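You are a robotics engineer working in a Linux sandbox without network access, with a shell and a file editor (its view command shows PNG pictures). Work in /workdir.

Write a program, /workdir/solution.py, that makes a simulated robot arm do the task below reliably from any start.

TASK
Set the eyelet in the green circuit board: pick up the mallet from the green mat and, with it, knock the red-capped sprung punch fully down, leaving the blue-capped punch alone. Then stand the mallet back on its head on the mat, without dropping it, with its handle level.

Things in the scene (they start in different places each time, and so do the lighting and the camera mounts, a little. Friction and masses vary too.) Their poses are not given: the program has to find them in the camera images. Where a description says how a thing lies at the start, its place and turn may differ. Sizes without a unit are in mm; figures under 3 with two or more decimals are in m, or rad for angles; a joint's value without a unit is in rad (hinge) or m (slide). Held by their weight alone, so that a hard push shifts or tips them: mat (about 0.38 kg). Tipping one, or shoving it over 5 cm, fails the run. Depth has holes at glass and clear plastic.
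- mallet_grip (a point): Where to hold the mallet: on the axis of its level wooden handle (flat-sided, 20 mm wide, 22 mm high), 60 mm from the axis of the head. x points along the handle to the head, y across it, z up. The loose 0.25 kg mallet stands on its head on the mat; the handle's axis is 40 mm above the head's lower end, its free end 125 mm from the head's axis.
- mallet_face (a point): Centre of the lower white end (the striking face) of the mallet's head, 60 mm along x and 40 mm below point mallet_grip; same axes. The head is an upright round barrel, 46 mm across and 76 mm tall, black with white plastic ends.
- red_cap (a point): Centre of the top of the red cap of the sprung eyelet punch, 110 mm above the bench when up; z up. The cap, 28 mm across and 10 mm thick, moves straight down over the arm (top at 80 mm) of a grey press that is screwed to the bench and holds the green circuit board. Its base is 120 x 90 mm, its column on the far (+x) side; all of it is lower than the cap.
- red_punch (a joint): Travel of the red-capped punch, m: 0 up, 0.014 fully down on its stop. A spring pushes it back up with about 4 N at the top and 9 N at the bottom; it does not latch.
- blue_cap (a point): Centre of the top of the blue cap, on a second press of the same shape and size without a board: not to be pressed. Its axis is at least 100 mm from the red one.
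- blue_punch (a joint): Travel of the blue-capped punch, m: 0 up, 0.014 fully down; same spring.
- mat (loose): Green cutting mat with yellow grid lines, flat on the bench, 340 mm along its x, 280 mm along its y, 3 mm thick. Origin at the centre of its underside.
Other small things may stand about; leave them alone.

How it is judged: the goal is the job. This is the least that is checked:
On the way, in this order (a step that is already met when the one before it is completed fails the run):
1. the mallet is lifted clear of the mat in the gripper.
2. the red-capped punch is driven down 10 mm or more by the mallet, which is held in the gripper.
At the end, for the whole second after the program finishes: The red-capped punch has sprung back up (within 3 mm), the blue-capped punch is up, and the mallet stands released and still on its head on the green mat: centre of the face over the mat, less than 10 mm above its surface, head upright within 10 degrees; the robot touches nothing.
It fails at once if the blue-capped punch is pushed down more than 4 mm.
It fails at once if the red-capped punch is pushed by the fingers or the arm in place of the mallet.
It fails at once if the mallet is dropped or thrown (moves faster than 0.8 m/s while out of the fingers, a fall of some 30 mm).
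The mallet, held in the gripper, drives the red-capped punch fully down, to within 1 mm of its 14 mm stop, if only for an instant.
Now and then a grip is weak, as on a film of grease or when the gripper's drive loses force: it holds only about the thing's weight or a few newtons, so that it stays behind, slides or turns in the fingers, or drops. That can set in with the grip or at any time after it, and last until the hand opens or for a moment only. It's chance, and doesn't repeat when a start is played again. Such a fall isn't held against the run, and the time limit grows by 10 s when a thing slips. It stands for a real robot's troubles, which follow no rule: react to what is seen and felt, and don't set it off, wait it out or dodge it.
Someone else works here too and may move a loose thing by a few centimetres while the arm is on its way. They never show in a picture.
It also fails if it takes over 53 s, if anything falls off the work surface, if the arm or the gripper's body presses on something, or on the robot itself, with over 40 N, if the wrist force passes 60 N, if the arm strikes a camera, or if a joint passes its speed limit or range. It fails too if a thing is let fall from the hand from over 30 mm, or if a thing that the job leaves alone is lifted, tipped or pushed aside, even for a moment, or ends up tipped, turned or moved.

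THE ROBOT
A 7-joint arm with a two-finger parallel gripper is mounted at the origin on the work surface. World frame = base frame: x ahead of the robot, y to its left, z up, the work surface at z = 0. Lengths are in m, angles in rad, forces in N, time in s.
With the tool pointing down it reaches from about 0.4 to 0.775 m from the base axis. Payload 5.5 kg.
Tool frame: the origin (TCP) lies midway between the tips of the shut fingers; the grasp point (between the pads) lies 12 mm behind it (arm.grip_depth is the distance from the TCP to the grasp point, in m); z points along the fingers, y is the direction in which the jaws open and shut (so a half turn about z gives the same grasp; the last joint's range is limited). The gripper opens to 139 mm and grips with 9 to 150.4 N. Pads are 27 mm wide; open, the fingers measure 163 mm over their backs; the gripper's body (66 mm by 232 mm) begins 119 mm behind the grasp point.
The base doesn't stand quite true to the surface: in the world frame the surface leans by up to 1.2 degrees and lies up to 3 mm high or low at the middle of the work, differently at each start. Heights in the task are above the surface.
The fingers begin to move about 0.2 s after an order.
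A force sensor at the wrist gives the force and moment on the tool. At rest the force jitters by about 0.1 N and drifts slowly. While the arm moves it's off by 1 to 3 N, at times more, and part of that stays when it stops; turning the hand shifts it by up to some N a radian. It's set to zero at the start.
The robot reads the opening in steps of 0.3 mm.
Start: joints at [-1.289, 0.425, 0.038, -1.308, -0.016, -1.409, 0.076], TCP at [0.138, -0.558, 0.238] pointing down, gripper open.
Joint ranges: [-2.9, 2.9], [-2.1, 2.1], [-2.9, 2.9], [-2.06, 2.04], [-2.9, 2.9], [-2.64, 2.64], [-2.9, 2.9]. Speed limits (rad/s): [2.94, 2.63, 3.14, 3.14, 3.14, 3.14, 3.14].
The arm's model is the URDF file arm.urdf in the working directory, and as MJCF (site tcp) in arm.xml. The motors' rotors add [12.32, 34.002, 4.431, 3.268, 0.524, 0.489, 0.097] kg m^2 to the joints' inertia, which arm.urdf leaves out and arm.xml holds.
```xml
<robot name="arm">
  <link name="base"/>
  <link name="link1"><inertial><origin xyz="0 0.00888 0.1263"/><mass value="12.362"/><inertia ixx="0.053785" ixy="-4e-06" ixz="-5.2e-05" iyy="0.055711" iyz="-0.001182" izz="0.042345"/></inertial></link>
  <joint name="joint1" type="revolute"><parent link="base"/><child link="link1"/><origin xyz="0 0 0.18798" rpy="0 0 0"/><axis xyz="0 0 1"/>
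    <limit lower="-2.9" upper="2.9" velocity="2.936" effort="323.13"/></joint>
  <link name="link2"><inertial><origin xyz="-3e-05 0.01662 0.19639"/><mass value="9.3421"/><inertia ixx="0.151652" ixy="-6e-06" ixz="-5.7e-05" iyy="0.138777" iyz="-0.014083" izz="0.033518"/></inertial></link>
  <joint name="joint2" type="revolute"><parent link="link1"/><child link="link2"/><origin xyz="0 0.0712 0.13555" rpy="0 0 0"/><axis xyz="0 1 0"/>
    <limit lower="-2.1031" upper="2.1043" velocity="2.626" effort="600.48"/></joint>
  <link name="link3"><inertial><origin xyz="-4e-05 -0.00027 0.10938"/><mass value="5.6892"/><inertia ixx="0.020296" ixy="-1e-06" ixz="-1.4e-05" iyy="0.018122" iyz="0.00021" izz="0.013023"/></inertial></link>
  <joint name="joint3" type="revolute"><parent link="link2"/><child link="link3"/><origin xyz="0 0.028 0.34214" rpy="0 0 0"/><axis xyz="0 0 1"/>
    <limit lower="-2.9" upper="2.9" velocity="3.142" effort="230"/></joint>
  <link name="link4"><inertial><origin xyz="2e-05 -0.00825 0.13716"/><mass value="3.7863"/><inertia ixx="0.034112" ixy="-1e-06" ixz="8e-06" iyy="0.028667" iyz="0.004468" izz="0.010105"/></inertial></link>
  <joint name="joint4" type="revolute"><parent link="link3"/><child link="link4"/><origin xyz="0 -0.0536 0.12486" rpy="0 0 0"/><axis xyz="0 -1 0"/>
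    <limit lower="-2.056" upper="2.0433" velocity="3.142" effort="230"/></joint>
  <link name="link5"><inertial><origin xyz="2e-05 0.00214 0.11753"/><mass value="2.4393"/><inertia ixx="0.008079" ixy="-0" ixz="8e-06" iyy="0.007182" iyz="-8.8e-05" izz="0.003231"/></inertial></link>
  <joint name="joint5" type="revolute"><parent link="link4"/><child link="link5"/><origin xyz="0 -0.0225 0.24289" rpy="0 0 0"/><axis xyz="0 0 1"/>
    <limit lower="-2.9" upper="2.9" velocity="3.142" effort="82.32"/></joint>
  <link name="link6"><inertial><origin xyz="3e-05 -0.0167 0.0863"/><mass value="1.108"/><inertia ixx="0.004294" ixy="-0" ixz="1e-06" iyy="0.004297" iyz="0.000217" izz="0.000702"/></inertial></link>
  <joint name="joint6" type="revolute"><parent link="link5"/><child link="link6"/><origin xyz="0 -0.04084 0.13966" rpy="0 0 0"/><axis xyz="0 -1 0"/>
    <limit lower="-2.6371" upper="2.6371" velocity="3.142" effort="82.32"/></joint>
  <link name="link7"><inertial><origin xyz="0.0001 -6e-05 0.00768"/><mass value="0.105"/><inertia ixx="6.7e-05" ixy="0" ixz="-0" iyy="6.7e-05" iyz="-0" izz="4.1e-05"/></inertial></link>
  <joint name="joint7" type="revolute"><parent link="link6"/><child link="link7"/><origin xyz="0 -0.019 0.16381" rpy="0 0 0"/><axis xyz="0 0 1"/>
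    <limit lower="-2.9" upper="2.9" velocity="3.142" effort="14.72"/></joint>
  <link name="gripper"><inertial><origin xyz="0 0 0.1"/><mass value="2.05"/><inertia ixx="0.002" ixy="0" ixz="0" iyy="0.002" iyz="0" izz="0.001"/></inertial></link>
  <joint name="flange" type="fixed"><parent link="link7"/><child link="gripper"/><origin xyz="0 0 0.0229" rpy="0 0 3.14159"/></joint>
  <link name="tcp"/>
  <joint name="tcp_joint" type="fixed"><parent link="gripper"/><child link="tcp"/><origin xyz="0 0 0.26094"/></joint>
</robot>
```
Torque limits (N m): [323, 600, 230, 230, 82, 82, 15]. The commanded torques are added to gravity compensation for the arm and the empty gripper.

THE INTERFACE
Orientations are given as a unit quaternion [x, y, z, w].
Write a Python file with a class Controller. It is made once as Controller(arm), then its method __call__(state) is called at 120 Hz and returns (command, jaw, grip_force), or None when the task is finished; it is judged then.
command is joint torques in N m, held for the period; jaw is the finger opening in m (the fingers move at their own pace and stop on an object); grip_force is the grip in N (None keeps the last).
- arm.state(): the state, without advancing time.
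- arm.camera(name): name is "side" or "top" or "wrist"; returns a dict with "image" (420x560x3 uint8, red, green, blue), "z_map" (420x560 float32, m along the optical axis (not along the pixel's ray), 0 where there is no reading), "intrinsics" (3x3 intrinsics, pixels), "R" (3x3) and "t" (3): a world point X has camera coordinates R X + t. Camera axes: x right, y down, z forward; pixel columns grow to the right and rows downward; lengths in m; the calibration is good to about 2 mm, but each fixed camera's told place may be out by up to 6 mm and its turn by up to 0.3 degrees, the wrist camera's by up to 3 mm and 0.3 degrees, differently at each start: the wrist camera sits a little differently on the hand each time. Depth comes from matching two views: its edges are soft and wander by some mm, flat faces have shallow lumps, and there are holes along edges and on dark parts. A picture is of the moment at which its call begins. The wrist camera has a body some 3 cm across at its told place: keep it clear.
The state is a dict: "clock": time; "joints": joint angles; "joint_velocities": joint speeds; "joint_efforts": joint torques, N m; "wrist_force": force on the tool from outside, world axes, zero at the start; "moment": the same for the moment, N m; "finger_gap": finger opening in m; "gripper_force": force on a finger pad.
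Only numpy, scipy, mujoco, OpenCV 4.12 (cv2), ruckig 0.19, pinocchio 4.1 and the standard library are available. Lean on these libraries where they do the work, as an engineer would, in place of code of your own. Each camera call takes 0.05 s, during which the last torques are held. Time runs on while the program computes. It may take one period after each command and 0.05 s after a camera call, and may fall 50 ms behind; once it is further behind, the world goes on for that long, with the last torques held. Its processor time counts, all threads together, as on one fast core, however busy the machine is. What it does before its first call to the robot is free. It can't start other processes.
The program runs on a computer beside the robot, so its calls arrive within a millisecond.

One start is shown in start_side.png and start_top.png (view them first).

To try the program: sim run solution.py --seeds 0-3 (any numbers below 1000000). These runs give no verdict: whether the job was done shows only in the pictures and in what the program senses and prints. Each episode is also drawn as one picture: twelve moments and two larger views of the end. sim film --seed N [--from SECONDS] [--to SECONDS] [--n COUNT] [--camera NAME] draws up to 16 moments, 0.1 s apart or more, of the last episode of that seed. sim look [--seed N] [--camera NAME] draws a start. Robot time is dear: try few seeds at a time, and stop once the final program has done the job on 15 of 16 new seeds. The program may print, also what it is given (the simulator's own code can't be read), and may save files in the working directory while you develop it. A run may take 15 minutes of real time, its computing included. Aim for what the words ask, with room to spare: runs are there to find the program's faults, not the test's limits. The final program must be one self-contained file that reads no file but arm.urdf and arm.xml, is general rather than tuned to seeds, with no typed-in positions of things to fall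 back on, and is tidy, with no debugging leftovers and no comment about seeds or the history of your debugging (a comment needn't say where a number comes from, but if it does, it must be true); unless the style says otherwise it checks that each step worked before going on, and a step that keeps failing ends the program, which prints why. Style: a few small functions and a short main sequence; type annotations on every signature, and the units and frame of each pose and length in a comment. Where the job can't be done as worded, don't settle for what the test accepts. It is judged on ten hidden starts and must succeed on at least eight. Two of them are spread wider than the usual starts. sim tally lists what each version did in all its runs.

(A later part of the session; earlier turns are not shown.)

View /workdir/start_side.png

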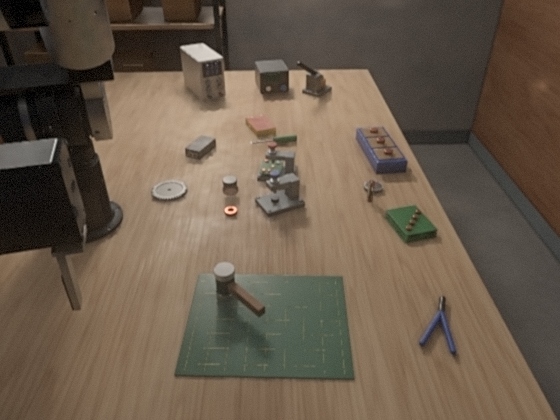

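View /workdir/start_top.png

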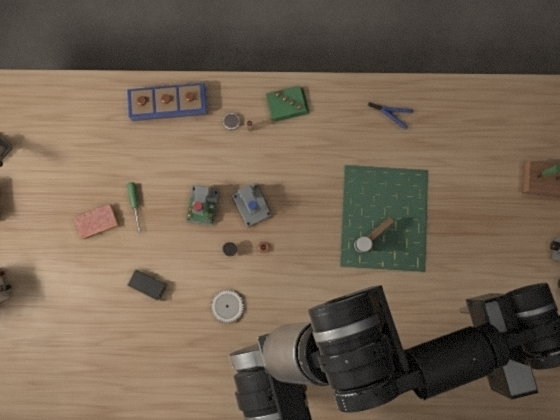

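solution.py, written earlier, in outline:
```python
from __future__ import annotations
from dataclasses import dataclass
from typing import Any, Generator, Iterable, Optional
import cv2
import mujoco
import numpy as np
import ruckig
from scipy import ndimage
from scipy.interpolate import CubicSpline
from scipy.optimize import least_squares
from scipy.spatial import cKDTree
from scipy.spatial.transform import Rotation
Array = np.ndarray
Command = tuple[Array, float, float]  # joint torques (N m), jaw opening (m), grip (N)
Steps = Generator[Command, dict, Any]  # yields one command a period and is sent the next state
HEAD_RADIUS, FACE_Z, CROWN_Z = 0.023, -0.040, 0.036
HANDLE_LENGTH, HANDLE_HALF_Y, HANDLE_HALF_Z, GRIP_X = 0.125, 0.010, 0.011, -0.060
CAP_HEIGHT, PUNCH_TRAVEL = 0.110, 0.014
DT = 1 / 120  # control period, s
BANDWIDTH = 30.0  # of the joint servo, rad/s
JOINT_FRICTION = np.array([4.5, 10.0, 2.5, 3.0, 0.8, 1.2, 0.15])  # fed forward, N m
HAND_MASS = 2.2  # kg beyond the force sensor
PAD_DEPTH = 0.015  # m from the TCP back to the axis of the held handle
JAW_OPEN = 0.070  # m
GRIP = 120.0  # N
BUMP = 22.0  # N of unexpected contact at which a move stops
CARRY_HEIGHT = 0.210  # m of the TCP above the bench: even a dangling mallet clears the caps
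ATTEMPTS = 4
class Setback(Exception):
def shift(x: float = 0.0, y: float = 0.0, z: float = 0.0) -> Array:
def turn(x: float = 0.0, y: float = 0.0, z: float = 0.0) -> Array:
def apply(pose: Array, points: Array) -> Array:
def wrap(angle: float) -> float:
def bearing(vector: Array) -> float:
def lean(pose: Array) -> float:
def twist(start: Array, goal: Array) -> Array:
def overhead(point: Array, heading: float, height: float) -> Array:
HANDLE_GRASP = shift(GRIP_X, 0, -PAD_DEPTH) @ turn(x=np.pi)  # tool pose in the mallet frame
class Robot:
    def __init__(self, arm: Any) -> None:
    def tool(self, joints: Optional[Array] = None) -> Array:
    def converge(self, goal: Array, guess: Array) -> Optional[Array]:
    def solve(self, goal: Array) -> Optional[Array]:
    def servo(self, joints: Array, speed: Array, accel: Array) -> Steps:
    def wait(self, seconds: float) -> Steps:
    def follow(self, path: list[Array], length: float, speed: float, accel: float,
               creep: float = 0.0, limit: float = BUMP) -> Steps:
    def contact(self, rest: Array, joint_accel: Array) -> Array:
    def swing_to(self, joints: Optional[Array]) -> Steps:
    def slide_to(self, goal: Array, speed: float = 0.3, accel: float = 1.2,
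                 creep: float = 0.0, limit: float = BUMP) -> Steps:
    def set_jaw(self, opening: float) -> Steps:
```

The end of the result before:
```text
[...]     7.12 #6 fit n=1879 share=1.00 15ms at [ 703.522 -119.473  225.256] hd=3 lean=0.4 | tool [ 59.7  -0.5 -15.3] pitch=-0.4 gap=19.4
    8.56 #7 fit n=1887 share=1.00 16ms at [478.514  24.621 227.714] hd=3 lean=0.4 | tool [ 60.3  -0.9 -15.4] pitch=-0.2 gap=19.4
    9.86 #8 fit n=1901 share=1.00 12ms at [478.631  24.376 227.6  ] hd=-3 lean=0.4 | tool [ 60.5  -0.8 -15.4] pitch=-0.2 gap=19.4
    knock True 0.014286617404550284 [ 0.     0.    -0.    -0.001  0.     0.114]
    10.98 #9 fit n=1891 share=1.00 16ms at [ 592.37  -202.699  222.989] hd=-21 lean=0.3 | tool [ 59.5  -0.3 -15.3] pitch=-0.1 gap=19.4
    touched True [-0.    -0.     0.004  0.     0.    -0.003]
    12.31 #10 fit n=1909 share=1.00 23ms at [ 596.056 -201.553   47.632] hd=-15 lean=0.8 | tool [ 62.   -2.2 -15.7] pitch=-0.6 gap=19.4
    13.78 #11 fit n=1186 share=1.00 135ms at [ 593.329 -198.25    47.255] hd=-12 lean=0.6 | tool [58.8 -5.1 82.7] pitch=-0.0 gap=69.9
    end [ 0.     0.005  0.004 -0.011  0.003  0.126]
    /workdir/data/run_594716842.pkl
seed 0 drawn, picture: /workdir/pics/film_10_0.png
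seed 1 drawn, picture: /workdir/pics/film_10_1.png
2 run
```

```bash
cd /workdir; cat > dev/show.py <<'E'
import sys;sys.path.insert(0,'.')
from solution import *
import pickle
L,S=pickle.load(open(sys.argv[1],'rb'));o=[]
for i in map(int,sys.argv[2:]):
    c,st,B=S[i];v=View.of(c,B);h=cv2.applyColorMap(np.clip(np.nan_to_num(v.points[...,2]+.01)/.15*255,0,255).astype('u1'),cv2.COLORMAP_TURBO);h[~v.smooth]//=3
    o.append(np.vstack([c['image'][:330,:,::-1],h[:330]]))
cv2.imwrite('m.png',np.hstack(o))
E
python dev/show.py data/run_36203332.pkl 2 3 4
python - <<'E'
import pickle,numpy as np,sys
from solution import *
np.set_printoptions(precision=3,suppress=True,linewidth=200)
L,S=pickle.load(open('data/run_594716842.pkl','rb'))
class A:
    def state(s):return S[0][1]
r=Robot(A());r.base=S[-1][2]
for l in L[((L[:,0]>8.9)&(L[:,0]<9.5))|((L[:,0]>11.7)&(L[:,0]<12.2))]:
    a=r.tool(l[1:8]);b=r.tool(l[8:15]);print(round(l[0],3),round(a[2,3]*1e3,1),(twist(a,b)*1e3).round(1),l[22:25].round(1),l[25:28].round(2))
E
```

View /workdir/m.png

```text
8.908 146.0 [-0.1  0.3  0.   0.6  0.2 -0.3] [ 0.7  4.8 -4.1] [0.05 0.02 0.09]
8.917 143.6 [-0.1  0.2  0.   0.5  0.2 -0.3] [ 0.4  5.2 -4.8] [0.02 0.04 0.09]
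8.925 141.3 [-0.1  0.2 -0.   0.5  0.2 -0.3] [ 0.6  5.  -6.2] [0.01 0.05 0.08]
8.933 139.1 [-0.1  0.2 -0.1  0.4  0.3 -0.3] [ 0.4  5.1 -7.4] [0.02 0.09 0.08]
8.942 137.0 [-0.1  0.2 -0.1  0.4  0.3 -0.3] [-0.7  5.5 -1.9] [0.13 0.14 0.1 ]
8.95 135.1 [-0.1  0.2 -0.1  0.4  0.3 -0.3] [-0.2  5.6 -3.4] [0.19 0.18 0.1 ]
8.958 133.4 [-0.1  0.2 -0.1  0.3  0.3 -0.2] [-1.   5.5 -2.8] [0.22 0.25 0.13]
8.967 131.8 [-0.1  0.1 -0.1  0.3  0.4 -0.2] [-0.1  5.3 -3.6] [0.26 0.18 0.11]
8.975 130.5 [-0.1  0.1 -0.1  0.3  0.4 -0.1] [-0.9  5.4 -3.7] [0.25 0.23 0.13]
8.983 129.4 [-0.1  0.1 -0.1  0.3  0.4 -0. ] [-0.9  5.6 -2.9] [0.24 0.32 0.11]
8.992 128.4 [-0.1  0.1 -0.   0.3  0.3 -0. ] [-0.9  5.6 -1.9] [0.21 0.33 0.11]
9.0 127.7 [-0.1  0.1  0.1  0.3  0.3  0. ] [-1.   5.4 -0.1] [0.21 0.35 0.11]
9.008 127.1 [-0.1  0.1  0.1  0.3  0.2  0. ] [-0.8  5.3  1. ] [0.18 0.3  0.1 ]
9.017 126.6 [-0.1  0.1  0.2  0.3  0.2  0. ] [-0.8  5.   2.1] [0.15 0.33 0.11]
9.025 126.2 [-0.   0.1  0.2  0.3  0.2  0. ] [-0.9  5.   2.9] [0.13 0.36 0.09]
9.033 125.9 [-0.   0.1  0.3  0.4  0.1  0. ] [-0.7  5.   3.9] [0.14 0.34 0.1 ]
9.042 125.7 [-0.   0.1  0.3  0.4  0.1  0. ] [-0.6  5.1  5. ] [0.16 0.31 0.1 ]
9.05 125.5 [-0.   0.1  0.3  0.4  0.   0. ] [-0.5  5.1  6. ] [0.14 0.33 0.1 ]
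9.058 125.3 [0.  0.1 0.4 0.4 0.  0.1] [-0.7  5.1  6.8] [0.13 0.35 0.1 ]
9.067 125.1 [0.  0.1 0.3 0.4 0.  0.1] [-0.6  5.2  7.1] [0.12 0.29 0.1 ]
9.075 124.9 [0.  0.1 0.3 0.4 0.  0.1] [-0.7  4.9  6.8] [0.11 0.27 0.1 ]
9.083 124.7 [0.  0.1 0.3 0.5 0.  0.1] [-0.4  4.9  6.3] [0.1  0.21 0.09]
9.092 124.4 [0.  0.1 0.2 0.5 0.  0.1] [-0.8  5.   6.2] [0.1  0.26 0.1 ]
9.1 124.2 [0.  0.1 0.2 0.5 0.  0.2] [-0.7  4.9  6.4] [0.09 0.29 0.09]
9.108 124.0 [0.  0.1 0.2 0.5 0.  0.2] [-0.6  4.7  6.8] [0.09 0.27 0.09]
9.117 123.8 [0.  0.1 0.1 0.5 0.  0.2] [-0.7  4.8  6.8] [0.07 0.24 0.1 ]
9.125 123.6 [-0.   0.1  0.1  0.5  0.   0.1] [-1.2  5.   6.7] [0.05 0.3  0.08]
9.133 123.4 [-0.   0.1  0.1  0.5  0.   0.1] [-1.6  5.3 11.5] [0.1  0.45 0.09]
9.142 123.2 [-0.   0.1  0.1  0.5  0.1  0.1] [-4.3  5.7 18.5] [0.19 0.8  0.1 ]
9.15 123.1 [-0.1  0.1 -0.   0.4  0.2  0.1] [-3.7  5.5 18.4] [0.27 0.55 0.12]
9.158 123.1 [-0.1  0.1 -0.   0.4  0.3  0.1] [-5.9  5.7 16.5] [0.31 0.77 0.12]
9.167 123.1 [-0.1  0.1  0.   0.4  0.2  0.2] [-5.   5.3 17.2] [0.24 0.92 0.11]
9.175 123.1 [ 0.   0.1  0.1  0.4 -0.   0.2] [-2.2  5.3 17.7] [0.19 0.53 0.1 ]
9.183 123.1 [ 0.   0.1  0.1  0.4 -0.   0.2] [-2.1  5.6 18.8] [0.25 0.49 0.11]
9.192 123.1 [-0.   0.1  0.   0.3  0.1  0.2] [-2.3  5.8 17.6] [0.32 0.29 0.13]
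9.2 123.1 [-0.   0.1  0.   0.3  0.1  0.2] [-2.6  5.9 16.1] [0.37 0.23 0.14]
9.208 123.1 [-0.   0.1  0.   0.3  0.1  0.2] [-2.7  5.7 16.7] [0.36 0.33 0.13]
9.217 123.1 [0.  0.1 0.1 0.3 0.  0.2] [-2.3  5.8 17.4] [0.35 0.41 0.13]
9.225 123.2 [0.  0.1 0.  0.3 0.  0.2] [-2.5  5.9 17. ] [0.33 0.4  0.13]
9.233 123.2 [ 0.   0.1 -0.   0.3  0.   0.2] [-2.5  5.8 14. ] [0.3  0.3  0.12]
9.242 123.4 [ 0.   0.1 -0.1  0.3 -0.   0.2] [-1.4  5.5  8.4] [0.22 0.05 0.12]
9.25 123.6 [ 0.1  0.1 -0.1  0.3 -0.2  0.2] [1.5 5.1 1.8] [ 0.1  -0.33  0.09]
9.258 124.0 [ 0.2  0.1 -0.1  0.3 -0.4  0.1] [0.4 5.1 1.8] [0.03 0.09 0.08]
9.267 124.5 [ 0.2  0.1 -0.2  0.3 -0.5  0.1] [-0.1  5.   0. ] [-0.01  0.31  0.07]
9.275 125.2 [ 0.3  0.1 -0.2  0.3 -0.5  0. ] [-0.8  4.9 -1.1] [-0.04  0.34  0.08]
9.283 126.1 [ 0.3  0.1 -0.3  0.2 -0.6 -0.1] [-0.1  5.  -2.2] [-0.03  0.25  0.08]
9.292 127.2 [ 0.3  0.1 -0.3  0.2 -0.6 -0.2] [-0.3  5.9 -3.3] [0.05 0.23 0.09]
9.3 128.5 [ 0.3  0.1 -0.3  0.1 -0.7 -0.4] [-0.3  6.2 -3.2] [0.23 0.33 0.12]
9.308 130.0 [ 0.3  0.1 -0.3 -0.  -0.7 -0.6] [-0.2  6.5 -3.8] [0.37 0.23 0.13]
9.317 131.7 [ 0.3  0.1 -0.2 -0.1 -0.8 -0.8] [ 0.   6.5 -4.3] [0.39 0.16 0.12]
9.325 133.6 [ 0.4  0.  -0.2 -0.2 -0.9 -1. ] [-0.1  6.  -3.7] [0.32 0.15 0.13]
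9.333 135.6 [ 0.4 -0.  -0.2 -0.3 -1.1 -1.1] [ 0.5  5.5 -3.1] [0.25 0.12 0.12]
9.342 137.8 [ 0.5 -0.1 -0.1 -0.4 -1.2 -1.3] [ 0.2  4.8 -3. ] [0.18 0.11 0.1 ]
9.35 140.1 [ 0.5 -0.1 -0.1 -0.5 -1.3 -1.4] [ 1.4  4.3 -5.1] [0.03 0.01 0.08]
9.358 142.5 [ 0.5 -0.1 -0.  -0.6 -1.4 -1.5] [ 0.9  4.4 -4.2] [0.04 0.1  0.09]
9.367 144.9 [ 0.6 -0.2 -0.  -0.6 -1.4 -1.6] [ 1.5  4.2 -3.6] [0.02 0.03 0.08]
9.375 147.4 [ 0.6 -0.2 -0.  -0.7 -1.5 -1.7] [ 0.8  4.  -2.9] [0.02 0.06 0.08]
9.383 149.9 [ 0.6 -0.3 -0.  -0.8 -1.5 -1.7] [ 0.3  4.6 -2. ] [0.01 0.06 0.08]
9.392 152.4 [ 0.6 -0.3 -0.  -0.8 -1.5 -1.8] [ 1.1  4.7 -2.1] [0.01 0.04 0.08]
9.4 154.9 [ 0.6 -0.3 -0.  -0.8 -1.5 -1.8] [ 1.3  5.1 -2.3] [0.   0.02 0.07]
9.408 157.4 [ 0.6 -0.3 -0.1 -0.8 -1.5 -1.8] [ 1.1  5.3 -2.7] [0.02 0.06 0.08]
9.417 159.9 [ 0.6 -0.3 -0.1 -0.8 -1.4 -1.8] [ 1.2  5.1 -2.7] [0.   0.03 0.08]
9.425 162.4 [ 0.5 -0.3 -0.1 -0.8 -1.3 -1.7] [ 1.2  5.  -2.5] [-0.02  0.06  0.08]
9.433 164.9 [ 0.5 -0.3 -0.2 -0.8 -1.3 -1.7] [ 1.3  4.9 -2.1] [-0.01  0.05  0.08]
9.442 167.4 [ 0.5 -0.3 -0.2 -0.7 -1.2 -1.6] [ 1.   5.3 -1.8] [0.04 0.05 0.08]
9.45 169.9 [ 0.5 -0.3 -0.2 -0.7 -1.1 -1.5] [ 0.8  5.7 -2.6] [0.04 0.07 0.09]
9.458 172.4 [ 0.4 -0.3 -0.2 -0.7 -1.  -1.5] [ 1.1  5.5 -3.1] [0.03 0.05 0.09]
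9.467 174.9 [ 0.4 -0.2 -0.2 -0.6 -1.  -1.4] [ 0.9  5.3 -2.3] [0.   0.06 0.08]
9.475 177.4 [ 0.4 -0.2 -0.2 -0.6 -0.9 -1.3] [ 0.9  4.8 -2.4] [0.02 0.05 0.08]
9.483 179.9 [ 0.3 -0.2 -0.2 -0.5 -0.8 -1.2] [ 1.2  5.5 -2.8] [0.05 0.05 0.09]
9.492 182.4 [ 0.3 -0.2 -0.2 -0.5 -0.8 -1.2] [ 1.   5.6 -3.2] [0.05 0.06 0.09]
11.708 55.5 [-0.   0.  -0.1  0.1  0.   0.1] [ 1.6  3.4 -5.1] [0.05 0.05 0.07]
11.717 53.8 [ 0.   0.  -0.   0.1  0.   0.1] [ 1.8  3.1 -4.7] [0.06 0.04 0.08]
11.725 52.3 [ 0.   0.1 -0.   0.1 -0.   0.1] [ 1.2  3.2 -4.7] [0.03 0.08 0.07]
11.733 50.8 [ 0.   0.1 -0.   0.1 -0.1  0.1] [ 1.6  3.6 -5. ] [0.06 0.07 0.07]
11.742 49.5 [ 0.   0.1 -0.   0.1 -0.1  0.1] [ 2.   3.7 -4.5] [0.06 0.06 0.07]
11.75 48.2 [ 0.1  0.1 -0.   0.1 -0.1  0.1] [ 1.8  3.9 -4.6] [0.07 0.05 0.08]
11.758 46.9 [ 0.1  0.1 -0.   0.1 -0.1  0.1] [ 2.   3.8 -4.6] [0.06 0.06 0.07]
11.767 45.8 [ 0.1  0.1 -0.   0.1 -0.2  0.1] [ 1.8  4.  -4.6] [0.06 0.06 0.07]
11.775 44.8 [ 0.1  0.1 -0.   0.1 -0.2  0. ] [ 1.6  4.2 -5.1] [0.06 0.08 0.07]
11.783 43.8 [ 0.1  0.1 -0.   0.2 -0.2  0. ] [ 1.7  4.1 -5.2] [0.06 0.08 0.07]
11.792 42.9 [ 0.1  0.1 -0.   0.2 -0.2  0. ] [ 1.9  4.1 -4.9] [0.06 0.05 0.07]
11.8 42.1 [ 0.1  0.1 -0.   0.2 -0.2  0. ] [ 1.7  4.2 -4.8] [0.06 0.06 0.07]
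11.808 41.4 [ 0.1  0.1 -0.   0.2 -0.2 -0. ] [ 1.4  4.1 -5.1] [0.06 0.07 0.06]
11.817 40.8 [ 0.1  0.2 -0.   0.2 -0.2 -0. ] [ 1.6  4.1 -5. ] [0.06 0.07 0.08]
11.825 40.2 [ 0.1  0.2 -0.   0.2 -0.3 -0.1] [ 1.8  4.  -4.9] [0.06 0.05 0.07]
11.833 39.8 [ 0.1  0.2 -0.   0.2 -0.3 -0.1] [ 1.5  4.  -4.3] [0.07 0.07 0.07]
11.842 39.4 [ 0.2  0.2 -0.   0.2 -0.3 -0.1] [ 1.4  3.8 -3.6] [0.07 0.07 0.07]
11.85 39.0 [ 0.2  0.2 -0.   0.2 -0.4 -0.2] [ 1.4  4.  -3.3] [0.09 0.05 0.07]
11.858 38.7 [ 0.2  0.2  0.   0.2 -0.4 -0.2] [ 1.5  4.  -3. ] [0.05 0.03 0.07]
11.867 38.5 [ 0.2  0.2  0.   0.2 -0.4 -0.3] [ 1.5  3.8 -2.9] [0.03 0.05 0.07]
11.875 38.2 [ 0.2  0.2  0.   0.2 -0.4 -0.3] [ 1.3  4.  -2.6] [0.08 0.08 0.06]
11.883 38.0 [ 0.2  0.2  0.   0.2 -0.4 -0.4] [ 1.5  4.2 -2.2] [0.07 0.05 0.07]
11.892 37.8 [ 0.2  0.2  0.   0.2 -0.4 -0.4] [ 1.9  4.2 -1.8] [0.07 0.02 0.07]
11.9 37.6 [ 0.2  0.2  0.   0.2 -0.4 -0.5] [ 1.6  4.2 -1.5] [0.06 0.04 0.07]
11.908 37.4 [ 0.2  0.2  0.   0.2 -0.4 -0.6] [ 1.7  4.  -1.6] [0.04 0.04 0.07]
11.917 37.2 [ 0.2  0.1  0.   0.2 -0.4 -0.6] [ 1.4  4.  -1.8] [0.04 0.06 0.06]
11.925 37.0 [ 0.2  0.2 -0.   0.2 -0.4 -0.7] [ 1.6  3.8 -2. ] [0.04 0.06 0.07]
11.933 36.8 [ 0.2  0.2 -0.   0.3 -0.4 -0.7] [ 1.9  3.8 -2.1] [0.06 0.04 0.07]
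11.942 36.6 [ 0.2  0.2 -0.   0.3 -0.4 -0.8] [ 1.9  3.9 -1.9] [0.06 0.03 0.07]
11.95 36.3 [ 0.1  0.2 -0.   0.3 -0.3 -0.8] [ 1.6  3.8 -1.7] [0.06 0.05 0.07]
11.958 36.1 [ 0.1  0.2 -0.1  0.3 -0.3 -0.8] [ 1.6  3.8 -1.9] [0.06 0.07 0.07]
11.967 35.9 [ 0.1  0.2 -0.1  0.3 -0.3 -0.9] [ 1.8  3.6 -2.2] [0.05 0.06 0.07]
11.975 35.7 [ 0.1  0.2 -0.1  0.3 -0.3 -0.9] [ 1.6  3.6 -2.1] [0.05 0.05 0.07]
11.983 35.5 [ 0.1  0.2 -0.1  0.3 -0.3 -1. ] [ 1.8  3.7 -2.3] [0.06 0.05 0.07]
11.992 35.3 [ 0.1  0.2 -0.1  0.3 -0.3 -1. ] [ 2.2  3.8 -2.1] [0.09 0.03 0.07]
12.0 35.1 [ 0.1  0.2 -0.1  0.3 -0.2 -1. ] [ 2.1  3.8 -2.4] [0.09 0.03 0.07]
12.008 34.9 [ 0.1  0.2 -0.1  0.3 -0.2 -1. ] [ 1.9  3.7 -2.1] [0.06 0.06 0.07]
12.017 34.7 [ 0.1  0.2 -0.1  0.3 -0.2 -1. ] [ 2.1  3.9 -2.2] [0.06 0.04 0.07]
12.025 34.5 [ 0.   0.1 -0.1  0.3 -0.2 -0.9] [ 2.   3.8 -2.2] [0.05 0.05 0.07]
12.033 34.3 [ 0.   0.1 -0.1  0.3 -0.1 -0.9] [ 1.7  3.9 -2. ] [0.07 0.08 0.07]
12.042 34.1 [ 0.   0.1 -0.1  0.2 -0.1 -0.8] [ 1.8  3.9 -1.9] [0.05 0.08 0.07]
12.05 33.8 [ 0.   0.1 -0.1  0.2 -0.1 -0.7] [ 1.8  3.8 -2. ] [0.04 0.03 0.07]
12.058 33.6 [ 0.   0.1 -0.1  0.2 -0.1 -0.6] [ 1.7  4.  -1.8] [0.04 0.05 0.07]
12.067 33.4 [ 0.   0.1 -0.1  0.2 -0.1 -0.6] [ 1.7  3.6 -2.2] [0.03 0.05 0.07]
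12.075 33.2 [ 0.   0.1 -0.1  0.2 -0.1 -0.5] [ 1.8  3.9 -2.5] [0.04 0.05 0.07]
12.083 33.0 [ 0.   0.1 -0.1  0.2 -0.1 -0.4] [ 1.9  4.  -2.5] [0.07 0.05 0.07]
12.092 32.8 [ 0.   0.1 -0.1  0.2 -0.1 -0.4] [ 2.   4.1 -2.4] [0.07 0.03 0.07]
12.1 32.6 [ 0.   0.1 -0.1  0.2 -0.1 -0.4] [ 1.8  4.3 -2.4] [0.07 0.07 0.07]
12.108 32.4 [ 0.   0.  -0.1  0.2 -0.1 -0.3] [1.4 4.1 0.1] [0.09 0.06 0.06]
12.117 32.2 [-0.   0.  -0.   0.1 -0.  -0.3] [-1.2  5.3  8.9] [0.36 0.48 0.1 ]
12.125 32.1 [-0.1 -0.  -0.1  0.1  0.1 -0.2] [-1.   5.1 10.8] [0.56 0.31 0.14]
12.133 32.1 [-0.1 -0.  -0.1  0.1  0.2 -0.1] [-2.3  6.3  8.5] [0.76 0.38 0.14]
12.142 32.1 [-0.  -0.  -0.   0.   0.  -0.1] [-1.2  6.3  5.5] [0.69 0.32 0.14]
12.15 32.1 [ 0.  -0.1  0.  -0.  -0.1 -0. ] [0.4 5.5 5.2] [0.45 0.17 0.12]
12.158 32.1 [ 0.1 -0.1  0.1 -0.1 -0.2 -0. ] [2.7 4.5 6.4] [ 0.28 -0.09  0.12]
12.167 32.1 [ 0.  -0.1  0.  -0.  -0.1 -0. ] [1.8 4.6 6.3] [ 0.3  -0.28  0.11]
12.175 32.1 [ 0.  -0.1  0.  -0.  -0.1 -0.1] [1.6 4.7 4.9] [ 0.26 -0.54  0.1 ]
12.183 32.1 [ 0.  -0.1  0.  -0.  -0.1 -0. ] [1.8 4.7 4.7] [ 0.26 -0.37  0.1 ]
12.192 32.1 [ 0.  -0.1  0.  -0.  -0.1 -0. ] [1.8 4.8 5.1] [ 0.27 -0.26  0.1 ]
```

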